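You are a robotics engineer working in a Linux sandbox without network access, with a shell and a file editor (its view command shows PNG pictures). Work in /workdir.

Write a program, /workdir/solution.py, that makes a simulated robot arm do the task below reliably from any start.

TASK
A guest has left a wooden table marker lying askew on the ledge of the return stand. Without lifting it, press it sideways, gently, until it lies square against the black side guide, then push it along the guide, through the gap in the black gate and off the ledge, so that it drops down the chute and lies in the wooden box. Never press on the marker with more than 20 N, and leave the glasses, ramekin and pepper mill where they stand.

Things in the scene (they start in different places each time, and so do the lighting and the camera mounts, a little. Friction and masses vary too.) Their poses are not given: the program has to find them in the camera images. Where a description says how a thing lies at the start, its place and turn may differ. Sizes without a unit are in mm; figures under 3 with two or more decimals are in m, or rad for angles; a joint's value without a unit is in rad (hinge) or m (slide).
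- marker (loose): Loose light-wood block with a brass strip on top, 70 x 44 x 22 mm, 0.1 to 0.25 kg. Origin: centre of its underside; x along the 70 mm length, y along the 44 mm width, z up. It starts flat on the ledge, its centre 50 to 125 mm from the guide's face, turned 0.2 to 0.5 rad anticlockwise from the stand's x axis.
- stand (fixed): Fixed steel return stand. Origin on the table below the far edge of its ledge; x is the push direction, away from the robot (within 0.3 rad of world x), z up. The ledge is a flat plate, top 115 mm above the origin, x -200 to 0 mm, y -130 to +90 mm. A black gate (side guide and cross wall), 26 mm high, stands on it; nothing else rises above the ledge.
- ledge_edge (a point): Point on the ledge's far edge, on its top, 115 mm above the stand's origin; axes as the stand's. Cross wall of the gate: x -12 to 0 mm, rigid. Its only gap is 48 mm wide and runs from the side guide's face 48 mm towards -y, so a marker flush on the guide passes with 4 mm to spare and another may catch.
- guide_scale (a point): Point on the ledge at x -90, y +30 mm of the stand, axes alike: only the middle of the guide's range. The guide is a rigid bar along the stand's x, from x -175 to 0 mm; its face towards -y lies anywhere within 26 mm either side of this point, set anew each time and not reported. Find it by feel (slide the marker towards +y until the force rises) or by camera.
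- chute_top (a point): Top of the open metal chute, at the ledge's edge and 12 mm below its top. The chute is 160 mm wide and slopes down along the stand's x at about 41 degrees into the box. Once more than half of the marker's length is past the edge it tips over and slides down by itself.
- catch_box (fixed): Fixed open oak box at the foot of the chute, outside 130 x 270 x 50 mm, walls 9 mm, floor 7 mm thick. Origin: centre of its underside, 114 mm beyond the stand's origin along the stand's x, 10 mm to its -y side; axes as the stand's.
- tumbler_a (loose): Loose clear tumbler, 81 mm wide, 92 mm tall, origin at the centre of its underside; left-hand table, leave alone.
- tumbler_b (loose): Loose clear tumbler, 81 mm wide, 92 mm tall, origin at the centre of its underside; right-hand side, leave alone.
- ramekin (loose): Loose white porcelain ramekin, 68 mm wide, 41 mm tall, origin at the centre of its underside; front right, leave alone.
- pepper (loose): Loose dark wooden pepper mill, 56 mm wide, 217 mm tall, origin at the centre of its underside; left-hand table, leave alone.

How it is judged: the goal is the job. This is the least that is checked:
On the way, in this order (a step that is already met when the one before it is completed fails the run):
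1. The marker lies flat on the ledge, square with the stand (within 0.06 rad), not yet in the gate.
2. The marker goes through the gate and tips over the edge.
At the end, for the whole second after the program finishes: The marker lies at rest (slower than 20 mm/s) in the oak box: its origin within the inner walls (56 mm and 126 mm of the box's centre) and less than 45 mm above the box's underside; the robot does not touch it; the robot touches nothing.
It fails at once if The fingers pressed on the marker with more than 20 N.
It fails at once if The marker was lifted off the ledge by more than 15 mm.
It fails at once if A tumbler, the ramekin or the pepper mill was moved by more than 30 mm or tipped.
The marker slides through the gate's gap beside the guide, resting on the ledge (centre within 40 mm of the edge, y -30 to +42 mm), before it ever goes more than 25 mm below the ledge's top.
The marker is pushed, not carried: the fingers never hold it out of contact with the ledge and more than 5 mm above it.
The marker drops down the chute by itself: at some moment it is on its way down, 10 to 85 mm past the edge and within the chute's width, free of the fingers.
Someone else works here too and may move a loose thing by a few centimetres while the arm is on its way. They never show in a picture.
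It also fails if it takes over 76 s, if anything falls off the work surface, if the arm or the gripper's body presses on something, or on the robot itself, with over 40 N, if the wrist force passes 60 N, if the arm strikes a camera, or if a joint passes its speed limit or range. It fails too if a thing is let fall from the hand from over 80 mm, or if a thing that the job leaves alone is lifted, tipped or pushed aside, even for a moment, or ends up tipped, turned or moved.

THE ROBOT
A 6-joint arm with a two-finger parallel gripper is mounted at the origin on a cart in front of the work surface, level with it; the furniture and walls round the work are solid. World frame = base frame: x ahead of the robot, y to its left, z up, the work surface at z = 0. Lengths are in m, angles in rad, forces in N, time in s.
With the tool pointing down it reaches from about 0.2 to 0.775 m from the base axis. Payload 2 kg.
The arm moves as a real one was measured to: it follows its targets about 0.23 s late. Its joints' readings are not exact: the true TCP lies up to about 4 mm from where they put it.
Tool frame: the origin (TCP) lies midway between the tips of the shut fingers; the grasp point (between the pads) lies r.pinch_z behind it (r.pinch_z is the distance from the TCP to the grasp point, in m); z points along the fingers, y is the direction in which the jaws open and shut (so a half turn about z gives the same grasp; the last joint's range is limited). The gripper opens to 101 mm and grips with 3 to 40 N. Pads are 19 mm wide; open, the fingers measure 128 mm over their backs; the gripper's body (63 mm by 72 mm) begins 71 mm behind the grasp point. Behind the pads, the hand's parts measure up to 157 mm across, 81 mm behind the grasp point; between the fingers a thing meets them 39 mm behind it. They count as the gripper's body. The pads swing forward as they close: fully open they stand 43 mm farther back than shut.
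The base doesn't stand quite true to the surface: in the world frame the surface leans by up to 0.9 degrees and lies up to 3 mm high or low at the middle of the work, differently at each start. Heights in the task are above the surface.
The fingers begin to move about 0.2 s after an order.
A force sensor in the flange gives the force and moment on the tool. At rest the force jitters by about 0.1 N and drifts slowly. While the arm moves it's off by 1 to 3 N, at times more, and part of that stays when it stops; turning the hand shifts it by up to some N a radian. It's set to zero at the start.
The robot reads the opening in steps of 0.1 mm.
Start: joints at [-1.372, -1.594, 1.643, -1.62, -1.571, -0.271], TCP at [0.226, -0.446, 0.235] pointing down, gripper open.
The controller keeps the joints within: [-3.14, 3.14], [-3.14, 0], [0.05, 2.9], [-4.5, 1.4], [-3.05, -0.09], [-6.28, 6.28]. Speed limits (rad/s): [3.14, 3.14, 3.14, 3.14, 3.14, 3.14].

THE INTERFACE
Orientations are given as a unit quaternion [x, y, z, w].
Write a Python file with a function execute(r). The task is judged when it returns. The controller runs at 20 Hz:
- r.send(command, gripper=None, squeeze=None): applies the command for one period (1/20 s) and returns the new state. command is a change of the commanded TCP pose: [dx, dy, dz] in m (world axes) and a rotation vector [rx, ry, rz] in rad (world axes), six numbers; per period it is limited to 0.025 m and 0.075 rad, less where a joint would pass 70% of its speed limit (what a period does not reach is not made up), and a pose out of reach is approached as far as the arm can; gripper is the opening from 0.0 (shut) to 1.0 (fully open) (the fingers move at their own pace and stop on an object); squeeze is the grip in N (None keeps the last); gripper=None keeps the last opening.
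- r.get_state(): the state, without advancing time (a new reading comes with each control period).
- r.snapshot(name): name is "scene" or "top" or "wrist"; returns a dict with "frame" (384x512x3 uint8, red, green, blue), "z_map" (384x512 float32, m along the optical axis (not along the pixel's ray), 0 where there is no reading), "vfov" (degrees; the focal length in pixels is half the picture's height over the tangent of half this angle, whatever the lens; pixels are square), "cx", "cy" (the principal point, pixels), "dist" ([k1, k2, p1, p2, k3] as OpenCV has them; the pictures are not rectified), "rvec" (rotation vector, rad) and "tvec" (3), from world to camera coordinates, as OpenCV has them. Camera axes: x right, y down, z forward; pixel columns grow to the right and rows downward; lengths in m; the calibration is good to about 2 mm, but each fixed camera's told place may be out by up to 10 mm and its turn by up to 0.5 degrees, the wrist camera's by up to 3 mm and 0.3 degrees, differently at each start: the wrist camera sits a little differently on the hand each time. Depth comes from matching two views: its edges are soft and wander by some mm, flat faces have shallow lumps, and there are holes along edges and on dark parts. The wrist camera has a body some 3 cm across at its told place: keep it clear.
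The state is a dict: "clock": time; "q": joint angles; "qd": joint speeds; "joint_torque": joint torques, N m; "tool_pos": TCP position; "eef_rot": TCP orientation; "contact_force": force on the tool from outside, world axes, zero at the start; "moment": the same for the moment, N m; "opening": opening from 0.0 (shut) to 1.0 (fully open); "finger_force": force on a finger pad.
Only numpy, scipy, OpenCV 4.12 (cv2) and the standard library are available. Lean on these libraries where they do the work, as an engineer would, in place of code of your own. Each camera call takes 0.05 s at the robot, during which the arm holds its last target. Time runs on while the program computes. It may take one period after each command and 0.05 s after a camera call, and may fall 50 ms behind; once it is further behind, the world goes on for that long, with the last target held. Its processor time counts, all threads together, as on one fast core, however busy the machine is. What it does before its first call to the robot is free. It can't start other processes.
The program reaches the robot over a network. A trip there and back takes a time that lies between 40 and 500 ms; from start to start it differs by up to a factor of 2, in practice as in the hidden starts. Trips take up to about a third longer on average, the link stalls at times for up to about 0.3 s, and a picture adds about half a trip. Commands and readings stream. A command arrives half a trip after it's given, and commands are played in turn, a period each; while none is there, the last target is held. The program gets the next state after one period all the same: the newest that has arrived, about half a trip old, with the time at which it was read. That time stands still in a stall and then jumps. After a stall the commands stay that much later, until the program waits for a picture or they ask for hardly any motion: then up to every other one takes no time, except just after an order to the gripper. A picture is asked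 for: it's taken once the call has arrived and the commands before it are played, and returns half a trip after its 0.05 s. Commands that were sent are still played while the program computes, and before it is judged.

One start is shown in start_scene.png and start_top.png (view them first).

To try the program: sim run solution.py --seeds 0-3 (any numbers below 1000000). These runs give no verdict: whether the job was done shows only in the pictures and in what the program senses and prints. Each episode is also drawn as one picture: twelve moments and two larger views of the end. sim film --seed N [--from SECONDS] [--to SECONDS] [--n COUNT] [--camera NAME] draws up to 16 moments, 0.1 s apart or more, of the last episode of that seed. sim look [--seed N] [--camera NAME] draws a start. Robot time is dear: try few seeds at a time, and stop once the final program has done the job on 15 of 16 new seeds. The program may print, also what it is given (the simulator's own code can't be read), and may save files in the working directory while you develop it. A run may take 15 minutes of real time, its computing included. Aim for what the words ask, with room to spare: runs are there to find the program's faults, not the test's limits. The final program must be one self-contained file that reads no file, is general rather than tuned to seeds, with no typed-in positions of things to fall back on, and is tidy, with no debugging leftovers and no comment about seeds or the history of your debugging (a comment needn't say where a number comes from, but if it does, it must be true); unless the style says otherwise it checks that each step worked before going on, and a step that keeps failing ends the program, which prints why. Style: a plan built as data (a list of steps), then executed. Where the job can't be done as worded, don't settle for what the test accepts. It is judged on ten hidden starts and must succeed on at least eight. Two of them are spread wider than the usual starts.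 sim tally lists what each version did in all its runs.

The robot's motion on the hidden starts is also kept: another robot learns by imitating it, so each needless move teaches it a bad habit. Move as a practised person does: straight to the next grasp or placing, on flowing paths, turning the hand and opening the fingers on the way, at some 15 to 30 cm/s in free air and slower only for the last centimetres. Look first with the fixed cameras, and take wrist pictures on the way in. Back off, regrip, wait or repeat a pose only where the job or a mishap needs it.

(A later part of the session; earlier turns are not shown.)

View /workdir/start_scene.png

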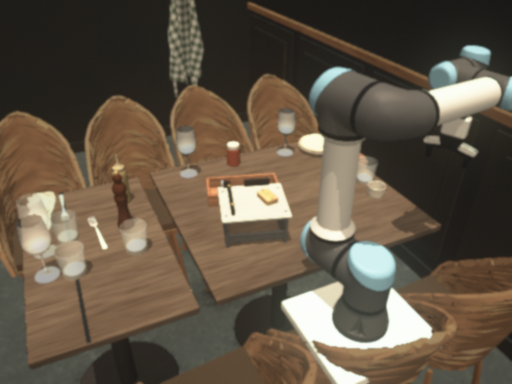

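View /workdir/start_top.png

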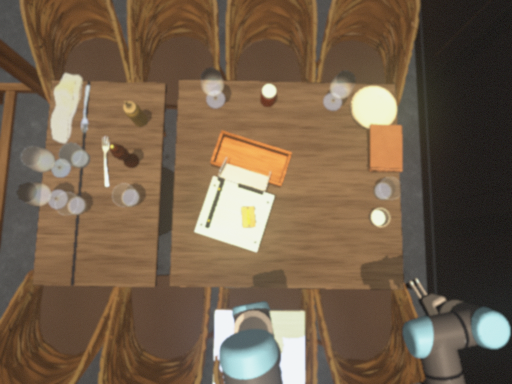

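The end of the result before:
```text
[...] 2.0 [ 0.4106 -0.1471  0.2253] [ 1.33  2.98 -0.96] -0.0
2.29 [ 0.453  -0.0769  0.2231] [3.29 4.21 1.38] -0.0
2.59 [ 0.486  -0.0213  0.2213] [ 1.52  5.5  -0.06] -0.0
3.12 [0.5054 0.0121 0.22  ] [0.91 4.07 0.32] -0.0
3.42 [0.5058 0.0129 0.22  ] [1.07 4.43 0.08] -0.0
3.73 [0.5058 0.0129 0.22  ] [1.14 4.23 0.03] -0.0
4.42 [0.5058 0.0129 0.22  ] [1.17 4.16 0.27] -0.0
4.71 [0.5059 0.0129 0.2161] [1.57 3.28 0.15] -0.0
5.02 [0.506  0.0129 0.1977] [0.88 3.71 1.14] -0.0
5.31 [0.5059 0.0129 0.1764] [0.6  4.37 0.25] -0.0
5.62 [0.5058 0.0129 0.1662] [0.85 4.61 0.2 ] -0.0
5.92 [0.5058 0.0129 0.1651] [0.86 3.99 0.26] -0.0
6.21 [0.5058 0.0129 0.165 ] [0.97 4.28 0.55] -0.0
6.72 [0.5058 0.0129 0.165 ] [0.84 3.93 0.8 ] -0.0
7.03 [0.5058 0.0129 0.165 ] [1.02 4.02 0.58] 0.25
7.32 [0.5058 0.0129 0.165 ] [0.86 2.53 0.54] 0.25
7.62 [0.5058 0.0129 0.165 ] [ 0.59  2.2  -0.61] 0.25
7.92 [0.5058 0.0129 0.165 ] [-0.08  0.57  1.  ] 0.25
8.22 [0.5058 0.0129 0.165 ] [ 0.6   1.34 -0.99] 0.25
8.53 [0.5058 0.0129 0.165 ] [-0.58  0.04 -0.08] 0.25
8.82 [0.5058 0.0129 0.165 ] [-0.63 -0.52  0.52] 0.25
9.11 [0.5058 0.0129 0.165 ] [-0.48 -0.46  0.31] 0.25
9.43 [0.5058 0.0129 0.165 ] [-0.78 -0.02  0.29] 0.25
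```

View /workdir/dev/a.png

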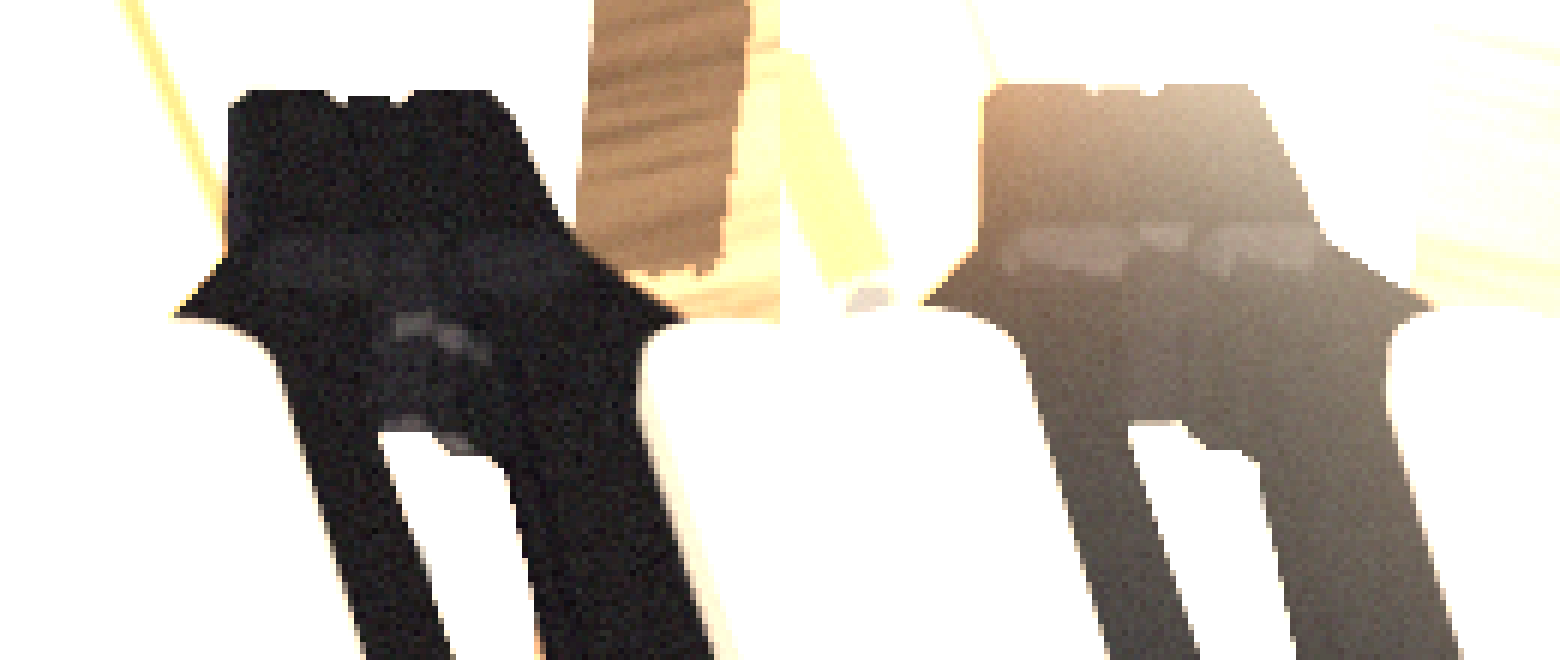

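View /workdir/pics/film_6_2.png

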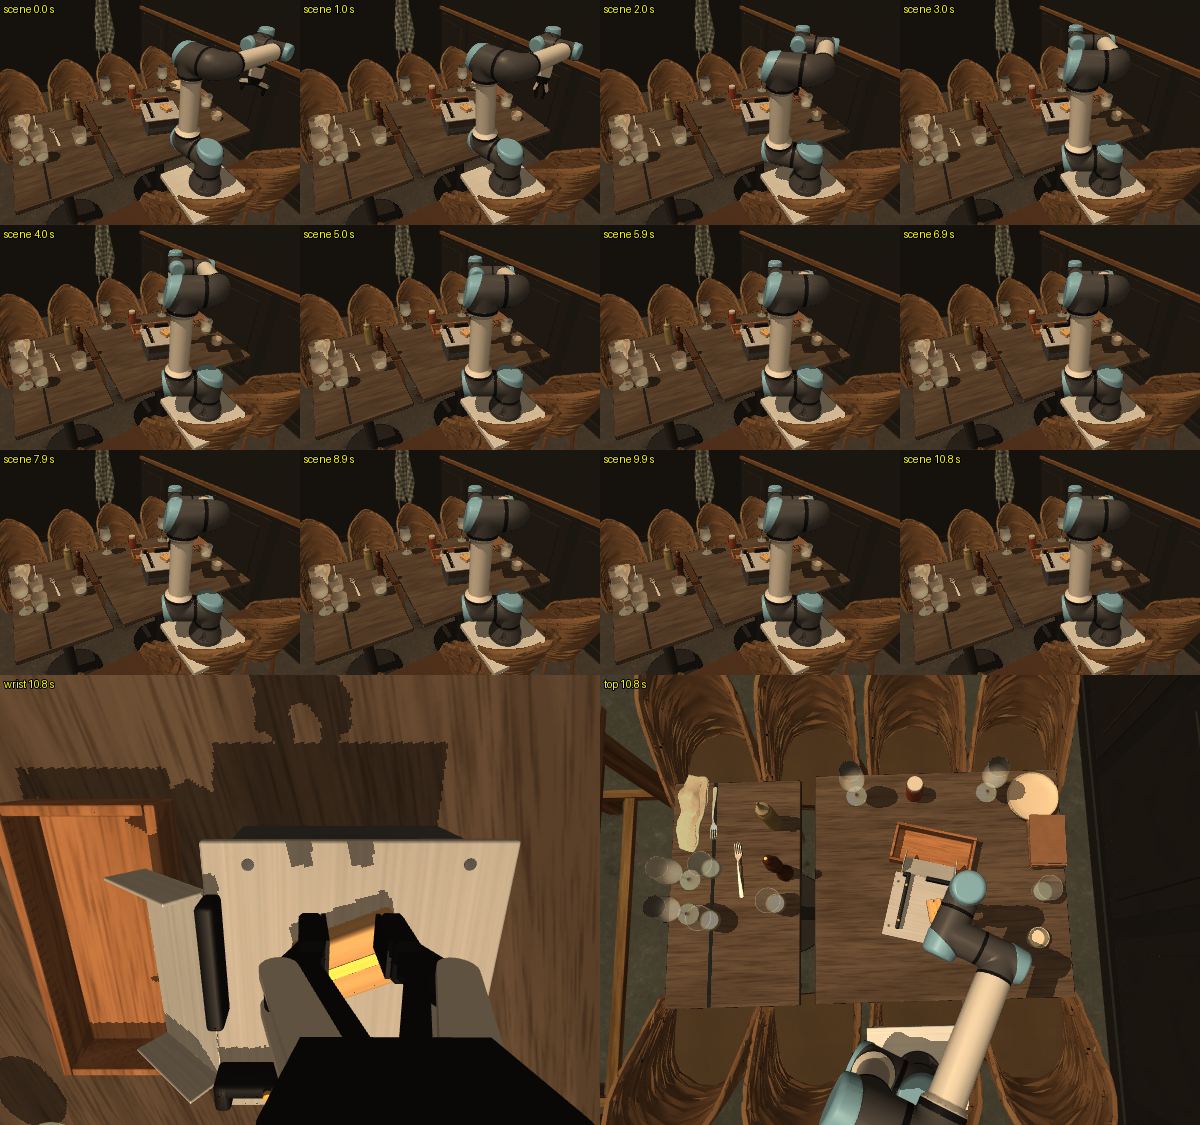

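```bash
cd /workdir; cat > dev/p1.py <<'E'
"""Square a table marker against the side guide, then push it through the gate.

The shut fingers serve as a flat pusher. The hand stays square with the stand,
where the wrist camera sees marker, guide and gate together. The top camera
gives the first aim, the wrist camera the exact geometry, and the force sensor
the touch on the guide. The job is the list PLAN at the end of this file.

Stand coordinates have their origin at the ledge's far edge, on its top.
Lengths are in m, angles in rad, forces in N.
"""
from collections import namedtuple
from functools import lru_cache

import cv2
import numpy as np
from scipy.interpolate import BSpline
from scipy.optimize import least_squares
from scipy.spatial.transform import Rotation

# Sizes of the things.
MARKER_LENGTH, MARKER_WIDTH, MARKER_HEIGHT = 0.070, 0.044, 0.022
LEDGE_HEIGHT = 0.115
LEDGE_X, LEDGE_Y = (-0.200, 0.0), (-0.130, 0.090)
WALL_THICKNESS, GAP_WIDTH = 0.012, 0.048
BOX_CENTRE, BOX_INNER_HALF = np.array([0.114, -0.010]), np.array([0.056, 0.126])
FINGER_HALF_X, FINGER_HALF_Y = 0.0095, 0.0135

Marker = namedtuple("Marker", "x y angle")


class StepFailed(Exception):
    """A step did not have the effect it should have."""


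def require(condition, reason):
    if not condition:
        raise StepFailed(reason)


# ------------------------------------------------------------------ geometry

class Frame:
    """A frame with its z along a surface normal and its x at a given heading."""

    def __init__(self, origin, yaw, normal=(0.0, 0.0, 1.0)):
        self.origin, self.yaw = np.asarray(origin, float), yaw
        self.normal = np.asarray(normal, float) / np.linalg.norm(normal)
        left = np.cross(self.normal, [np.cos(yaw), np.sin(yaw), 0.0])
        left /= np.linalg.norm(left)
        self.axes = np.array([np.cross(left, self.normal), left, self.normal])

    def to_local(self, points):
        return (points - self.origin) @ self.axes.T

    def to_world(self, points):
        return np.asarray(points) @ self.axes + self.origin

    def moved(self, x=0.0, y=0.0, turn=0.0):
        return Frame(self.to_world([x, y, 0.0]), self.yaw + turn, self.normal)


def between(values, low, high):
    return (values > low) & (values < high)


def over_ledge(local, margin=0.0):
    return (between(local[..., 0], LEDGE_X[0] - margin, LEDGE_X[1] + margin)
            & between(local[..., 1], LEDGE_Y[0] - margin, LEDGE_Y[1] + margin))


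def marker_corners(marker):
    """The four corners of the marker's footprint, in stand coordinates."""
    c, s = np.cos(marker.angle), np.sin(marker.angle)
    half = np.array([[1, 1], [-1, 1], [-1, -1], [1, -1]]) * [MARKER_LENGTH / 2, MARKER_WIDTH / 2]
    return half @ np.array([[c, s], [-s, c]]) + [marker.x, marker.y]


def fit_line(points):
    """Robust line through points that run along x: (y at x = 0, heading)."""
    dx, dy, x, y = cv2.fitLine((points * 1000).astype(np.float32), cv2.DIST_HUBER, 0, 0.01, 0.001).ravel()
    return float(y - x * dy / dx) / 1000, float(np.arctan(dy / dx))


def fit_plane(points):
    """Plane through the bulk of nearly level points: (a point on it, its normal)."""
    inliers = points[abs(points[:, 2] - np.median(points[:, 2])) < 0.008]
    for _ in range(3):
        centre = inliers.mean(axis=0)
        normal = np.linalg.eigh(np.cov(inliers.T))[1][:, 0]
        distance = (inliers - centre) @ normal
        inliers = inliers[abs(distance) < 2.5 * distance.std()]
    return centre, normal * np.sign(normal[2])


# ---------------------------------------------------------------- perception

@lru_cache(maxsize=None)
def pixel_rays(shape, focal, cx, cy, dist):
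    """Each pixel's ray in camera axes, scaled to unit depth."""
    matrix = np.array([[focal, 0, cx], [0, focal, cy], [0, 0, 1]])
    maps = cv2.initInverseRectificationMap(matrix, np.array(dist), None, np.eye(3), shape[::-1], cv2.CV_32FC1)
    return np.dstack([*maps, np.ones(shape, np.float32)])


class View:
    """One picture, with a world point for each pixel (NaN where depth is missing)."""

    def __init__(self, shot):
        depth = shot["z_map"]
        focal = depth.shape[0] / 2 / np.tan(np.radians(shot["vfov"]) / 2)
        self.shot = shot
        self.matrix = np.array([[focal, 0, shot["cx"]], [0, focal, shot["cy"]], [0, 0, 1]])
        rays = pixel_rays(depth.shape, focal, shot["cx"], shot["cy"], tuple(shot["dist"]))
        turn = Rotation.from_rotvec(shot["rvec"]).as_matrix()
        self.points = (rays * np.where(depth > 0, depth, np.nan)[..., None] - shot["tvec"]) @ turn
        red, green, blue = cv2.split(shot["frame"].astype(np.float32))
        self.grey = (red + green + blue) / 3
        self.warmth = (red - blue) / (self.grey + 30)

    def project(self, points):
        pixels, _ = cv2.projectPoints(points.reshape(-1, 3), self.shot["rvec"], self.shot["tvec"],
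                                      self.matrix, self.shot["dist"])
        return pixels.reshape(*points.shape[:-1], 2)


def morph(mask, operation, size):
    return cv2.morphologyEx(mask.astype(np.uint8), operation, np.ones((size, size), np.uint8)) > 0


def largest_blob(mask, what):
    count, labels, stats, _ = cv2.connectedComponentsWithStats(mask.astype(np.uint8))
    require(count > 1, f"{what} is not in view")
    return labels == 1 + stats[1:, cv2.CC_STAT_AREA].argmax()


def hand_mask(local):
    """Pixels on or right beside the hand, the only tall thing over the ledge."""
    return morph(morph(local[..., 2] > 0.036, cv2.MORPH_OPEN, 2), cv2.MORPH_DILATE, 9)


def find_stand(view):
    """Rough stand frame from above: the ledge is the large level plate at its height."""
    x, y, z = np.moveaxis(view.points, -1, 0)
    in_reach = (x > 0.15) & (np.hypot(x, y) < 0.85)
    table = np.median(z[in_reach & (abs(z) < 0.04)])
    raised = in_reach & between(z - table, LEDGE_HEIGHT - 0.015, LEDGE_HEIGHT + 0.04)
    plate = morph(morph(raised, cv2.MORPH_CLOSE, 3), cv2.MORPH_OPEN, 9)
    points = view.points[largest_blob(plate, "the ledge") & raised]
    centre, size, degrees = cv2.minAreaRect(points[:, :2].astype(np.float32))
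    require(0.17 < min(size) and max(size) < 0.27, "no plate of the ledge's size is in view")
    middle = Frame([*centre, np.median(points[:, 2])], np.radians((degrees + 45) % 90 - 45))
    return middle.moved(-np.mean(LEDGE_X), -np.mean(LEDGE_Y))


def survey_gate(view, stand):
    """Exact stand frame and the y of the guide's face, from a wrist picture."""
    local = stand.to_local(view.points)
    level = over_ledge(local) & (abs(local[..., 2]) < 0.03)
    require(level.sum() > 5000, "the ledge is not in view")
    centre, normal = fit_plane(view.points[level][::7])
    stand = Frame(stand.origin - normal * ((stand.origin - centre) @ normal), stand.yaw, normal)

    local = stand.to_local(view.points)
    bright = np.median(view.grey[level])
    black = (over_ledge(local, 0.04) & between(local[..., 2], 0.018, 0.032)
             & (view.grey < 0.45 * bright) & ~hand_mask(local))
    bar = largest_blob(morph(black & (local[..., 0] < -0.045), cv2.MORPH_CLOSE, 5), "the guide") & black
    require(np.ptp(local[bar][:, 0]) > 0.06, "too little of the guide is in view")
    middle, turn = fit_line(local[bar][:, :2])
    face, turn = trace_guide_foot(view, stand, middle, turn, bright)
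    stand, face = stand.moved(turn=turn), face * np.cos(turn)

    gate = stand.to_local(view.points[black])
    wall = gate[(gate[:, 0] > -0.05) & between(face - gate[:, 1], GAP_WIDTH + 0.005, GAP_WIDTH + 0.05)]
    require(len(wall) > 50, "the cross wall is not in view")
    return stand.moved(x=np.median(wall[:, 0]) + WALL_THICKNESS / 2), face


def trace_guide_foot(view, stand, middle, turn, bright):
    """Line where the guide's black face meets the ledge, given the guide's rough middle line."""
    x, across = np.meshgrid(np.linspace(-0.15, -0.04, 40), np.arange(-0.020, 0.008, 0.00025), indexing="ij")
    grid = np.dstack([x, middle + x * np.tan(turn) + across, np.zeros_like(x)])
    pixels = view.project(stand.to_world(grid)).astype(np.float32)
    grey = cv2.remap(view.grey, pixels, None, cv2.INTER_LINEAR)
    floor = np.median(grey[:, -24:], axis=1, keepdims=True)
    lit = grey > floor + 0.16 * (bright - floor)
    rows = np.flatnonzero(lit[:, :16].all(axis=1))
    require(len(rows) > 12, "the guide's foot is hidden")
    return fit_line(grid[rows, lit[rows].argmin(axis=1), :2])


def find_marker_blob(view, stand):
    """Pixels of the marker's top (raised and wood-coloured), and the warmth that sets it off."""
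    local = stand.to_local(view.points)
    inside = over_ledge(local, 0.01)
    ledge = inside & (abs(local[..., 2]) < 0.006)
    require(ledge.any(), "the ledge is not in view")
    plain = np.median(view.warmth[ledge])
    top = (inside & between(local[..., 2], 0.010, 0.036) & (view.warmth > plain + 0.12)
           & (view.grey > 0.25 * np.median(view.grey[ledge])))
    blob = largest_blob(morph(morph(top, cv2.MORPH_CLOSE, 3), cv2.MORPH_OPEN, 3), "the marker") & top
    return local, blob, (plain + np.median(view.warmth[blob])) / 2


def measure_marker(view, stand):
    """Marker pose from a wrist picture: a block of its size fitted to its outline."""
    local, blob, threshold = find_marker_blob(view, stand)
    require(blob.sum() > 600, "the marker is not in view")
    wood = (view.warmth > threshold) & morph(blob, cv2.MORPH_DILATE, 31) & ~(local[..., 2] < -0.01)
    wood = largest_blob(morph(wood, cv2.MORPH_OPEN, 3), "the marker")
    contours, _ = cv2.findContours(wood.astype(np.uint8), cv2.RETR_EXTERNAL, cv2.CHAIN_APPROX_NONE)
    outline = contours[0][::2, 0]
    outline = outline[~hand_mask(local)[outline[:, 1], outline[:, 0]]]
    require(len(outline) > 30, "the marker is hidden by the hand")

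    def misfit(pose):
        footprint = marker_corners(Marker(*pose))
        block = np.vstack([np.c_[footprint, np.full(4, z)] for z in (0.0, MARKER_HEIGHT)])
        pixels = view.project(stand.to_world(block))
        hull = pixels[cv2.convexHull(pixels.astype(np.float32), returnPoints=False).ravel()]
        edges = np.roll(hull, -1, axis=0) - hull
        outward = edges[:, ::-1] * [1, -1] / np.linalg.norm(edges, axis=1, keepdims=True)
        return (outline @ outward.T - (hull * outward).sum(axis=1)).max(axis=1) + 1.0

    centre, size, degrees = cv2.minAreaRect(local[blob][:, :2].astype(np.float32))
    angle = np.radians((degrees + (0 if size[0] > size[1] else 90) + 90) % 180 - 90)
    fit = least_squares(misfit, [*centre, angle], x_scale=[0.001, 0.001, 0.03], loss="cauchy", max_nfev=25)
    require(np.median(abs(fit.fun)) < 2.0, "the marker's outline does not match its size")
    return Marker(*fit.x)
E
cat > dev/t.py <<'E'
import pickle,time,sys,glob
from p1 import *
np.set_printoptions(precision=4,suppress=True)
for f in ['g0','g1','g2','g3','e0','e1']:
    d=pickle.load(open(f'dev/{f}.pkl','rb'))
    t=time.process_time();v=View(d['top']);st=find_stand(v);l,b,_=find_marker_blob(v,st)
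    print(f,st.origin,round(st.yaw,3),b.sum(),l[b].mean(0),time.process_time()-t)
    if 'm' in d:
      for k in 'mab':
        t=time.process_time();v=View(d[k]);t1=time.process_time();s2,face=survey_gate(v,st);t2=time.process_time();m=measure_marker(v,s2)
        print(' ',k,s2.origin,round(s2.yaw,4),s2.to_world([0,face,0]),round(face,4),np.array(m),s2.to_world([m.x,m.y,0]),np.array([t1-t,t2-t1,time.process_time()-t2]))
E
OMP_NUM_THREADS=1 python3 dev/t.py
```

```text
g0 [ 0.6322 -0.0386  0.1159] -0.243 249 [-0.1099 -0.0559  0.0191] 0.05064299
g1 [0.5757 0.1333 0.1081] 0.229 240 [-0.1053 -0.0563  0.0183] 0.014649939999999972
g2 [ 0.5861 -0.1093  0.1231] 0.047 231 [-0.1076 -0.0522  0.0188] 0.013828899999999977
g3 [ 0.647  -0.0002  0.1199] -0.295 237 [-0.0926 -0.066   0.0176] 0.014605900000000005
e0 [ 0.6322 -0.0386  0.1159] -0.243 249 [-0.1099 -0.0559  0.0191] 0.014739490000000022
  m [ 0.6169 -0.0347  0.1144] -0.2472 [0.6265 0.0036 0.1147] 0.0395 [-0.0971 -0.059   0.3854] [ 0.5083 -0.0681  0.1138] [0.0319 0.0198 0.0147]
  a [ 0.6165 -0.0346  0.1145] -0.2485 [0.6261 0.0032 0.1148] 0.039 [-0.0969 -0.0594  0.3828] [ 0.508  -0.0683  0.1139] [0.0034 0.0164 0.0162]
  b [ 0.6168 -0.0346  0.1145] -0.2521 [0.6265 0.0031 0.1148] 0.0389 [-0.0975 -0.0602  0.3926] [ 0.5074 -0.0686  0.1138] [0.0037 0.0194 0.0141]
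e1 [0.5757 0.1333 0.1081] 0.229 240 [-0.1053 -0.0563  0.0183] 0.013003180000000003
  m [0.5723 0.1323 0.1166] 0.2722 [0.5671 0.1509 0.1166] 0.0192 [-0.0991 -0.0608  0.329 ] [0.4932 0.0471 0.1176] [0.0035 0.0157 0.0144]
  a [0.5725 0.1324 0.1165] 0.2713 [0.5675 0.1507 0.1166] 0.019 [-0.0997 -0.0609  0.3318] [0.4928 0.047  0.1176] [0.0034 0.0163 0.0156]
  b [0.5724 0.1324 0.1166] 0.2711 [0.5673 0.1508 0.1166] 0.0191 [-0.0998 -0.0614  0.3371] [0.4926 0.0465 0.1175] [0.003  0.0182 0.0152]
```

```bash
cd /workdir; cat > dev/rec.py <<'E'
import pickle, os
class Rec:
    def __init__(s,r): s.r=r; s.log=[]; s.shots=[]; s.pinch_z=r.pinch_z; s.cmd=r.get_state()['tool_pos'].copy()
    def get_state(s): return s.r.get_state()
    def send(s,c,**k):
        st=s.r.send(c,**k); s.cmd=s.cmd+c[:3]; s.log.append(dict(st,cmd=s.cmd)); return st
    def snapshot(s,n):
        d=s.r.snapshot(n); s.shots.append((n,len(s.log),d)); return d
    def save(s):
        i=0
        while os.path.exists(f'dev/r{i}.pkl'): i+=1
        pickle.dump((s.log,s.shots),open(f'dev/r{i}.pkl','wb')); print('saved',i)
E
cat dev/p1.py dev/rec.py > dev/x.py; cat >> dev/x.py <<'E'
def execute(r):
    r=Rec(r)
    try: run(r)
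    finally: r.save()
def run(r):
    R=Rotation
    v=View(r.snapshot('top'));st=find_stand(v);l,b,_=find_marker_blob(v,st);m=l[b].mean(0)
    s=r.get_state(); cur=[s['tool_pos'].copy(),R.from_quat(s['eef_rot'])]
    def go(p,T):
        p=st.to_world(p)
        Rt=R.from_euler('z',st.yaw)*R.from_euler('x',np.pi); d=np.r_[p-cur[0],(Rt*cur[1].inv()).as_rotvec()]
        t=np.linspace(0,1,int(T*20)+1); u=np.diff(3*t*t-2*t**3)
        for k in u: s=r.send(d*k,gripper=0,squeeze=40)
        cur[:]=[p,Rt]; return s
    go([-.095,m[1]-.05,.1],2.4)
    v=View(r.snapshot('wrist'));st,face=survey_gate(v,st);m=measure_marker(v,st);print(face,m)
    go([m.x,m.y-.05,.008],1.2)
    m=measure_marker(View(r.snapshot('wrist')),st);print(m)
    go([m.x,face-.044-.0135-.007,.008],2.2)
    v=View(r.snapshot('wrist'));m=measure_marker(v,st);print(m,face-marker_corners(m)[:,1])
    F=[]
    for i in range(140):
        d=st.axes[1]*.00015; s=r.send(np.r_[d,0,0,0]);cur[0]=cur[0]+d
        f=st.axes@s['contact_force'];F.append(f[1])
        print(round(s['clock'],2),round(st.to_local(cur[0])[1]*1e3,2),(st.to_local(s['tool_pos'])*1e3).round(2),f.round(1),s['opening'].__round__(3),round(s['finger_force'],1))
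        if i>10 and np.median(F[:10])-f[1]>4:break
    for i in range(12):
        s=r.send(np.zeros(6));print('h',(st.to_local(s['tool_pos'])*1e3).round(2),(st.axes@s['contact_force']).round(1))
    y=st.to_local(cur[0])[1]
    go([m.x,y-.006,.008],.5)
    v=View(r.snapshot('wrist'));m=measure_marker(v,st);print(m,face-marker_corners(m)[:,1])
    go([m.x-.055,y-.006,.008],.8);go([m.x-.055,y+.0135+.022-.006,.008],.8)
    v=View(r.snapshot('wrist'));m=measure_marker(v,st);print(m,face-marker_corners(m)[:,1])
    if (face-marker_corners(m)[:2,1]).max()>.002: return
    go([-.095,y+.0135+.022-.006,.008],1.5)
    v=View(r.snapshot('wrist'));m=measure_marker(v,st);print(m,face-marker_corners(m)[:,1])
    go([-.028,y+.0135+.022-.006,.008],2.5)
    go([0.02,y+.03,.08],1)
    r.snapshot('wrist');go([0.02,y+.03,.08],.5);r.snapshot('wrist');r.snapshot('top')
E
sim run dev/x.py --seeds 3
```

```text
seed 3: ran (19.72 s)
  peaks (forces smoothed over 0.04 s; joint_speed as a share of its limit): {'wrist_N': 10.77, 'joint_speed': 0.15}
  printed:
    0.036436256245256676 Marker(x=np.float64(-0.09664052083960448), y=np.float64(-0.048174090970533864), angle=np.float64(0.4871756685548114))
    Marker(x=np.float64(-0.09694236083940527), y=np.float64(-0.04886297053155613), angle=np.float64(0.48441216421113076))
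    Marker(x=np.float64(-0.08462783243678647), y=np.float64(0.005185999868749333), angle=np.float64(-0.006746926491680658)) [0.0094869  0.00901462 0.05301362 0.0534859 ]
    6.65 -27.91 [-96.94 -28.94   8.02] [-1.  -0.1 -0.2] -0.0 0.2
    6.7 -27.76 [-96.94 -28.67   8.02] [-1.3 -0.3  0.1] -0.0 0.2
    6.75 -27.61 [-96.94 -28.49   8.02] [-1.  -0.1 -0.1] -0.0 0.2
    6.8 -27.46 [-96.95 -28.35   8.02] [-1.3 -0.9 -0.1] -0.0 0.2
    6.84 -27.31 [-96.95 -28.25   8.01] [-1.3 -0.6 -0.3] -0.0 0.2
    6.9 -27.16 [-96.95 -28.12   8.02] [-1.2 -0.7 -0.4] -0.0 0.2
    6.95 -27.01 [-96.95 -28.     8.02] [-1.5 -0.3 -0.4] -0.0 0.2
    7.0 -26.86 [-96.95 -27.87   8.01] [-1.1 -0.7 -0.1] -0.0 0.2
    7.05 -26.71 [-96.95 -27.74   8.01] [-1.2 -0.5  0. ] -0.0 0.2
    7.1 -26.56 [-96.95 -27.59   8.01] [-1.4 -0.5 -0.1] -0.0 0.2
    7.15 -26.41 [-96.95 -27.45   8.01] [-1.  -0.7 -0.5] -0.0 0.2
    7.2 -26.26 [-96.95 -27.31   8.02] [-1.3 -0.6 -0.2] -0.0 0.2
    7.25 -26.11 [-96.95 -27.17   8.01] [-0.9 -0.8 -0.4] -0.0 0.2
    7.3 -25.96 [-96.95 -27.03   8.01] [-1.2 -0.7 -0.4] -0.0 0.2
    7.32 -25.81 [-96.95 -26.98   8.01] [-1.5 -0.6 -0.4] -0.0 0.2
    7.32 -25.66 [-96.95 -26.98   8.01] [-1.5 -0.6 -0.4] -0.0 0.2
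    7.45 -25.51 [-96.95 -26.6    8.02] [-1.3 -0.6 -0.2] -0.0 0.2
    7.5 -25.36 [-96.95 -26.45   8.01] [-1.1 -0.8 -0.3] -0.0 0.2
    7.55 -25.21 [-96.95 -26.31   8.01] [-1.2 -0.8 -0.7] -0.0 0.2
    7.6 -25.06 [-96.95 -26.16   8.02] [-1.4 -0.9 -0.1] -0.0 0.2
    7.65 -24.91 [-96.95 -26.01   8.02] [-1.3 -1.  -0.2] -0.0 0.2
    7.7 -24.76 [-96.95 -25.86   8.01] [-1.3 -0.9 -0.3] -0.0 0.2
    7.75 -24.61 [-96.95 -25.7    8.02] [-1.2 -0.8 -0.4] -0.0 0.2
    7.8 -24.46 [-96.95 -25.55   8.01] [-1.3 -1.2 -0.4] -0.0 0.2
    7.84 -24.31 [-96.95 -25.43   8.02] [-1.3 -0.8 -0.4] -0.0 0.2
    7.9 -24.16 [-96.95 -25.25   8.02] [-1.5 -0.7 -0.1] -0.0 0.2
    7.95 -24.01 [-96.95 -25.1    8.02] [-1.5 -0.7 -0.3] -0.0 0.2
    8.0 -23.86 [-96.95 -24.95   8.02] [-1.3 -0.7 -0.2] -0.0 0.2
    8.05 -23.71 [-96.94 -24.8    8.02] [-1.1 -0.9 -0.3] -0.0 0.2
    8.1 -23.56 [-96.95 -24.65   8.02] [-1.1 -0.8 -0.5] -0.0 0.2
    8.15 -23.41 [-96.95 -24.5    8.02] [-1.2 -0.9 -0.4] -0.0 0.2
    8.2 -23.26 [-96.95 -24.34   8.01] [-1.2 -0.8 -0.5] -0.0 0.2
    8.25 -23.11 [-96.95 -24.2    8.02] [-1.1 -0.9 -0.7] -0.0 0.4
    8.3 -22.96 [-96.93 -24.09   8.03] [-0.9 -1.3 -0.4] -0.0 0.5
    8.35 -22.81 [-96.91 -23.96   8.04] [-0.4 -1.5 -1. ] -0.0 0.5
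    8.39 -22.66 [-96.9  -23.84   8.04] [-0.8 -1.8 -0.6] -0.0 0.5
    8.45 -22.51 [-96.91 -23.67   8.03] [-0.7 -1.4 -1. ] -0.0 0.5
    8.5 -22.36 [-96.91 -23.52   8.03] [-0.9 -1.6 -1. ] -0.0 0.5
    8.54 -22.21 [-96.91 -23.4    8.03] [-0.8 -1.6 -0.9] -0.0 0.5
    8.6 -22.06 [-96.91 -23.23   8.02] [-0.6 -1.5 -1.1] -0.0 0.6
    8.65 -21.91 [-96.9  -23.13   8.04] [-0.5 -2.3 -1.1] -0.0 1.0
    8.7 -21.76 [-96.89 -23.07   8.06] [-0.5 -3.1 -1.6] -0.0 1.4
    8.75 -21.61 [-96.89 -23.04   8.08] [-0.3 -4.  -1.7] -0.0 1.9
    8.79 -21.46 [-96.89 -23.01   8.1 ] [-0.3 -4.5 -1.6] -0.0 2.2
    8.85 -21.31 [-96.89 -22.96   8.13] [-0.5 -5.9 -1.7] -0.0 2.7
    h [-96.89 -22.93   8.16] [-0.5 -6.5 -2. ]
    h [-96.89 -22.89   8.18] [-0.8 -7.3 -1.7]
    h [-96.9  -22.86   8.21] [-0.1 -8.3 -2.1]
    h [-96.9  -22.82   8.23] [-0.6 -8.5 -2.3]
    h [-96.9  -22.8    8.25] [-0.6 -9.4 -2. ]
    h [-96.9  -22.78   8.27] [ -0.5 -10.1  -2.1]
    h [-96.9  -22.77   8.28] [ -0.5 -10.3  -2.5]
    h [-96.9  -22.76   8.29] [ -0.8 -10.3  -2.1]
    h [-96.9  -22.75   8.3 ] [ -0.6 -10.3  -1.9]
    h [-96.9  -22.75   8.3 ] [ -0.8 -10.5  -2.1]
    h [-96.9  -22.75   8.3 ] [ -0.6 -10.7  -2. ]
    h [-96.9  -22.75   8.31] [ -0.5 -11.   -1.9]
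    Marker(x=np.float64(-0.08155903114204559), y=np.float64(0.012726481231271531), angle=np.float64(0.00040422082967209747)) [0.00169563 0.00172392 0.04572392 0.04569563]
    Marker(x=np.float64(-0.0812467460186933), y=np.float64(0.012937073784261701), angle=np.float64(-0.0017632180114562444)) [0.00156093 0.0014375  0.04543744 0.04556086]
    Marker(x=np.float64(-0.052820413063745256), y=np.float64(0.013269033300520271), angle=np.float64(-0.0013813415411035972)) [0.00121559 0.0011189  0.04511886 0.04521555]
    saved 0
seed 3 drawn, picture: /workdir/pics/film_7_3.png
1 run
```

```bash
cd /workdir; cat > dev/s.py <<'E'
import pickle,cv2,numpy as np,sys
log,shots=pickle.load(open(f'dev/r{sys.argv[1]}.pkl','rb'))
a=[s['frame'][...,::-1] for n,i,s in shots if n=='wrist']
while len(a)%4:a.append(a[0]*0)
cv2.imwrite('dev/a.png',np.vstack([np.hstack(a[i:i+4]) for i in range(0,len(a),4)]))
E
python3 dev/s.py 0; cd dev; python3 -c "
import pickle,numpy as np
from p1 import *
log,shots=pickle.load(open('r0.pkl','rb'))
st=find_stand(View(shots[0][2]));st,f=survey_gate(View(shots[1][2]),st)
for n,i,s in shots[1:7]:
    try:
        s2,f2=survey_gate(View(s),st);m=measure_marker(View(s),s2);print(i,st.to_local(s2.to_world([-.08,f2,0])).round(4),round(s2.yaw,4),f2-marker_corners(m)[:2,1])
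    except StepFailed as e: print(e)
for s in log[70:120:2]+log[180::3]: print(round(s['clock'],2),(st.to_local(s['cmd'])*1e3).round(1),(st.to_local(s['tool_pos'])*1e3).round(1),(st.axes@s['contact_force']).round(1),round(s['finger_force'],1))
"
```

View /workdir/dev/a.png

```text
48 [-0.08    0.0364 -0.    ] 0.0474 [0.04878341 0.08155201]
72 [-0.0796  0.0362 -0.0001] 0.0438 [0.0492585  0.08206865]
116 [-0.0797  0.0353  0.    ] 0.042 [0.00818841 0.00808912]
183 [-0.0814  0.0389 -0.0001] 0.0667 [0.00482846 0.00349152]
the cross wall is not in view
245 [-0.0766  0.035   0.    ] -0.0003 [-0.00306888  0.00017064]
3.92 [-96.6 -98.2   8.5] [-94.3 -99.2  34.1] [-0.2  0.9  0.6] 0.0
4.23 [-96.6 -98.1   8. ] [-96.3 -98.3  11.7] [-0.7  0.2 -0.3] 0.0
4.33 [-96.6 -97.2   8. ] [-96.5 -98.2   9.6] [-1.8 -0.4 -0.6] 0.0
4.43 [-96.7 -95.7   8. ] [-96.6 -98.1   8.7] [-1.6 -0.2  0.2] 0.0
4.53 [-96.7 -93.4   8. ] [-96.6 -97.8   8.3] [-1.8 -0.   0.1] 0.0
4.63 [-96.7 -90.6   8. ] [-96.6 -97.    8.1] [-1.7  0.1 -0.1] 0.0
4.73 [-96.7 -87.2   8. ] [-96.6 -95.6   8. ] [-1.4  0.1 -0.2] 0.0
4.83 [-96.7 -83.4   8. ] [-96.7 -93.6   8. ] [-1.4  0.6 -0.8] 0.0
4.93 [-96.7 -79.3   8. ] [-96.7 -91.    8. ] [-1.3 -0.5 -0.8] 0.0
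5.03 [-96.7 -74.9   8. ] [-96.7 -87.9   8. ] [-0.9 -0.6 -1.2] 0.2
5.13 [-96.8 -70.2   8. ] [-96.7 -84.3   8. ] [-0.5 -1.  -0.6] 0.2
5.22 [-96.8 -65.5   8. ] [-96.7 -80.7   8. ] [-1.4 -1.7 -0.5] 0.2
5.33 [-96.8 -60.7   8. ] [-96.7 -76.4   8. ] [-0.8 -1.1 -0.3] 0.2
5.42 [-96.8 -56.    8. ] [-96.7 -71.9   8. ] [-1.3 -0.5 -0.1] 0.2
5.53 [-96.8 -51.4   8. ] [-96.8 -66.9   8. ] [-1.  -0.3 -0.7] 0.2
5.63 [-96.9 -47.    8. ] [-96.8 -62.2   8. ] [-1.  -0.9 -0.3] 0.2
5.73 [-96.9 -42.8   8. ] [-96.8 -57.5   8. ] [-1.5 -0.6  0.6] 0.2
5.83 [-96.9 -39.    8. ] [-96.8 -52.9   8. ] [-1.  -0.9 -0.6] 0.2
5.93 [-96.9 -35.7   8. ] [-96.8 -48.5   8. ] [-1.1  0.2 -0.3] 0.2
6.03 [-96.9 -32.8   8. ] [-96.9 -44.3   8. ] [-1.6 -0.5 -0.2] 0.2
6.13 [-96.9 -30.6   8. ] [-96.9 -40.5   8. ] [-1.2 -0.8 -0.2] 0.2
6.23 [-96.9 -29.    8. ] [-96.9 -37.1   8. ] [-2.1 -0.7 -0.2] 0.2
6.33 [-96.9 -28.2   8. ] [-96.9 -34.1   8. ] [-1.5 -0.4 -0.9] 0.2
6.65 [-96.9 -27.9   8. ] [-96.9 -28.9   8. ] [-1.  -0.1 -0.2] 0.2
6.75 [-96.9 -27.6   8. ] [-96.9 -28.5   8. ] [-1.  -0.1 -0.1] 0.2
9.85 [-85.9 -26.7   8. ] [-95.6 -23.    8.1] [-3.1 -5.1 -1.1] 2.4
10.22 [-85.2 -27.3   8. ] [-86.3 -26.5   8. ] [-1.1  0.  -0.1] 0.0
10.38 [-92.7 -27.3   8. ] [-85.1 -27.1   8. ] [-1.5 -0.  -0.5] 0.0
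10.52 [-105.8  -27.3    8. ] [-86.2 -27.3   8. ] [-1.5  0.1 -0.3] 0.0
10.68 [-120.1  -27.3    8. ] [-92.6 -27.3   8. ] [-1.1 -0.  -1.2] 0.0
10.82 [-131.8  -27.3    8. ] [-103.6  -27.4    8.1] [-1.4  1.  -0.2] 0.0
10.97 [-136.6  -27.3    8. ] [-116.6  -27.4    8.1] [-0.3 -0.1 -0.5] 0.0
11.08 [-136.6  -24.     8. ] [-125.   -27.4    8.1] [-0.9  0.8 -1.4] 0.0
11.28 [-136.6  -16.1    8. ] [-133.7  -27.     8.1] [-1.3  0.2 -0.9] 0.0
11.43 [-136.6   -6.3    8. ] [-135.7  -24.7    8. ] [-1.1 -0.3 -0.6] 0.0
11.57 [-136.6    2.6    8. ] [-136.3  -18.9    8. ] [-1.6  0.1 -0.1] 0.0
11.72 [-136.6    7.8    8. ] [-136.4  -10.9    8. ] [-1.5  0.4 -0.6] 0.0
12.12 [-136.     8.2    8. ] [-136.5    6.5    8. ] [-1.2 -0.1 -0.3] 0.0
12.28 [-133.5    8.2    8. ] [-136.5    7.7    8. ] [-1.1 -0.1 -0.3] 0.0
12.43 [-129.3    8.2    8. ] [-135.7    8.1    8. ] [-1.2 -0.6 -0.4] 0.0
12.57 [-123.9    8.2    8. ] [-133.5    8.1    8. ] [-1.2  0.2 -0.5] 0.0
12.72 [-117.9    8.2    8. ] [-129.9    8.2    8. ] [-1.2  0.6 -0.3] 0.0
12.88 [-111.6    8.2    8. ] [-125.     8.2    8. ] [-2.   0.2 -0.3] 0.2
12.99 [-105.8    8.2    8. ] [-120.6    8.2    8. ] [-1.7  0.3 -0.6] 0.2
13.18 [-100.7    8.2    8. ] [-113.3    8.2    8. ] [-1.5  0.2 -0.9] 0.2
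13.32 [-97.    8.2   8. ] [-107.5    8.2    8. ] [-2.1  0.1 -0.2] 0.2
13.47 [-95.1   8.2   8. ] [-102.4    8.2    8. ] [-1.5 -0.1 -0.7] 0.2
13.84 [-94.7   8.2   8. ] [-95.7   8.2   8. ] [-2.1 -0.  -0.2] 0.3
13.99 [-93.1   8.2   8. ] [-95.2   8.2   8. ] [-2.1 -0.   0.1] 0.3
14.13 [-90.4   8.2   8. ] [-94.7   8.2   8. ] [-2.4  0.4 -0.3] 0.2
14.29 [-86.7   8.2   8. ] [-93.2   8.2   8. ] [-1.7  0.4 -0.8] 0.2
14.44 [-82.2   8.2   8. ] [-90.7   8.2   8. ] [-1.9  0.2 -0.9] 0.2
14.59 [-77.    8.2   8. ] [-87.2   8.2   8. ] [-2.1  0.  -0.7] 0.2
14.74 [-71.4   8.2   8. ] [-82.9   8.2   8. ] [-2.6  1.  -0.6] 0.2
14.89 [-65.5   8.2   8. ] [-78.    8.2   8. ] [-2.2  0.1 -0.5] 0.2
15.03 [-59.5   8.2   8. ] [-72.8   8.2   8. ] [-2.4 -0.3 -1.5] 0.2
15.19 [-53.5   8.2   8. ] [-66.8   8.2   8. ] [-1.2  0.2 -0.4] 0.2
15.34 [-47.8   8.2   8. ] [-61.    8.2   8. ] [-1.9  0.3 -0.8] 0.2
15.49 [-42.5   8.2   8. ] [-55.1   8.2   8. ] [-1.7  0.  -0.6] 0.2
15.64 [-37.7   8.2   8. ] [-49.4   8.2   8. ] [-1.   0.5  0.4] 0.2
15.79 [-33.7   8.2   8. ] [-44.    8.1   8.1] [-1.3  0.2 -0.2] 0.3
15.94 [-30.7   8.2   8. ] [-39.2   8.1   8. ] [-1.6 -0.2  0.2] 0.3
16.08 [-28.7   8.2   8. ] [-35.2   8.2   8. ] [-1.8  0.3 -1.5] 0.1
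16.24 [-28.    8.2   8. ] [-31.7   8.2   8. ] [-1. -0.  0.] 0.0
16.39 [-25.1   8.2  12.4] [-29.5   8.2   8. ] [-1.8 -0.3 -0. ] 0.0
16.53 [-17.6   8.3  23.6] [-28.3   8.2   8.4] [-1.7  0.  -0.7] 0.0
16.68 [-7.6  8.4 38.6] [-25.3   8.2  12.3] [-1.4 -0.3 -1. ] 0.0
16.84 [ 3.1  8.5 54.7] [-18.6   8.2  22.1] [-0.3  1.4 -1.6] 0.0
16.99 [12.5  8.6 68.8] [-9.4  8.3 35.6] [-1.  -0.4 -0.3] 0.0
17.14 [18.7  8.7 78. ] [ 0.6  8.3 50.6] [-0.9  1.  -2.1] 0.0
17.51 [20.   8.7 80. ] [17.7  8.6 76.4] [-1.  -0.1 -1.2] 0.0
17.66 [20.   8.7 80. ] [19.3  8.6 79. ] [-1.1 -0.4 -0.6] 0.0
17.81 [20.   8.7 80. ] [19.8  8.7 79.7] [-1.3  0.5 -0.7] 0.0
17.96 [20.   8.7 80. ] [19.9  8.7 79.9] [-1.1  0.1 -0.4] 0.0
```

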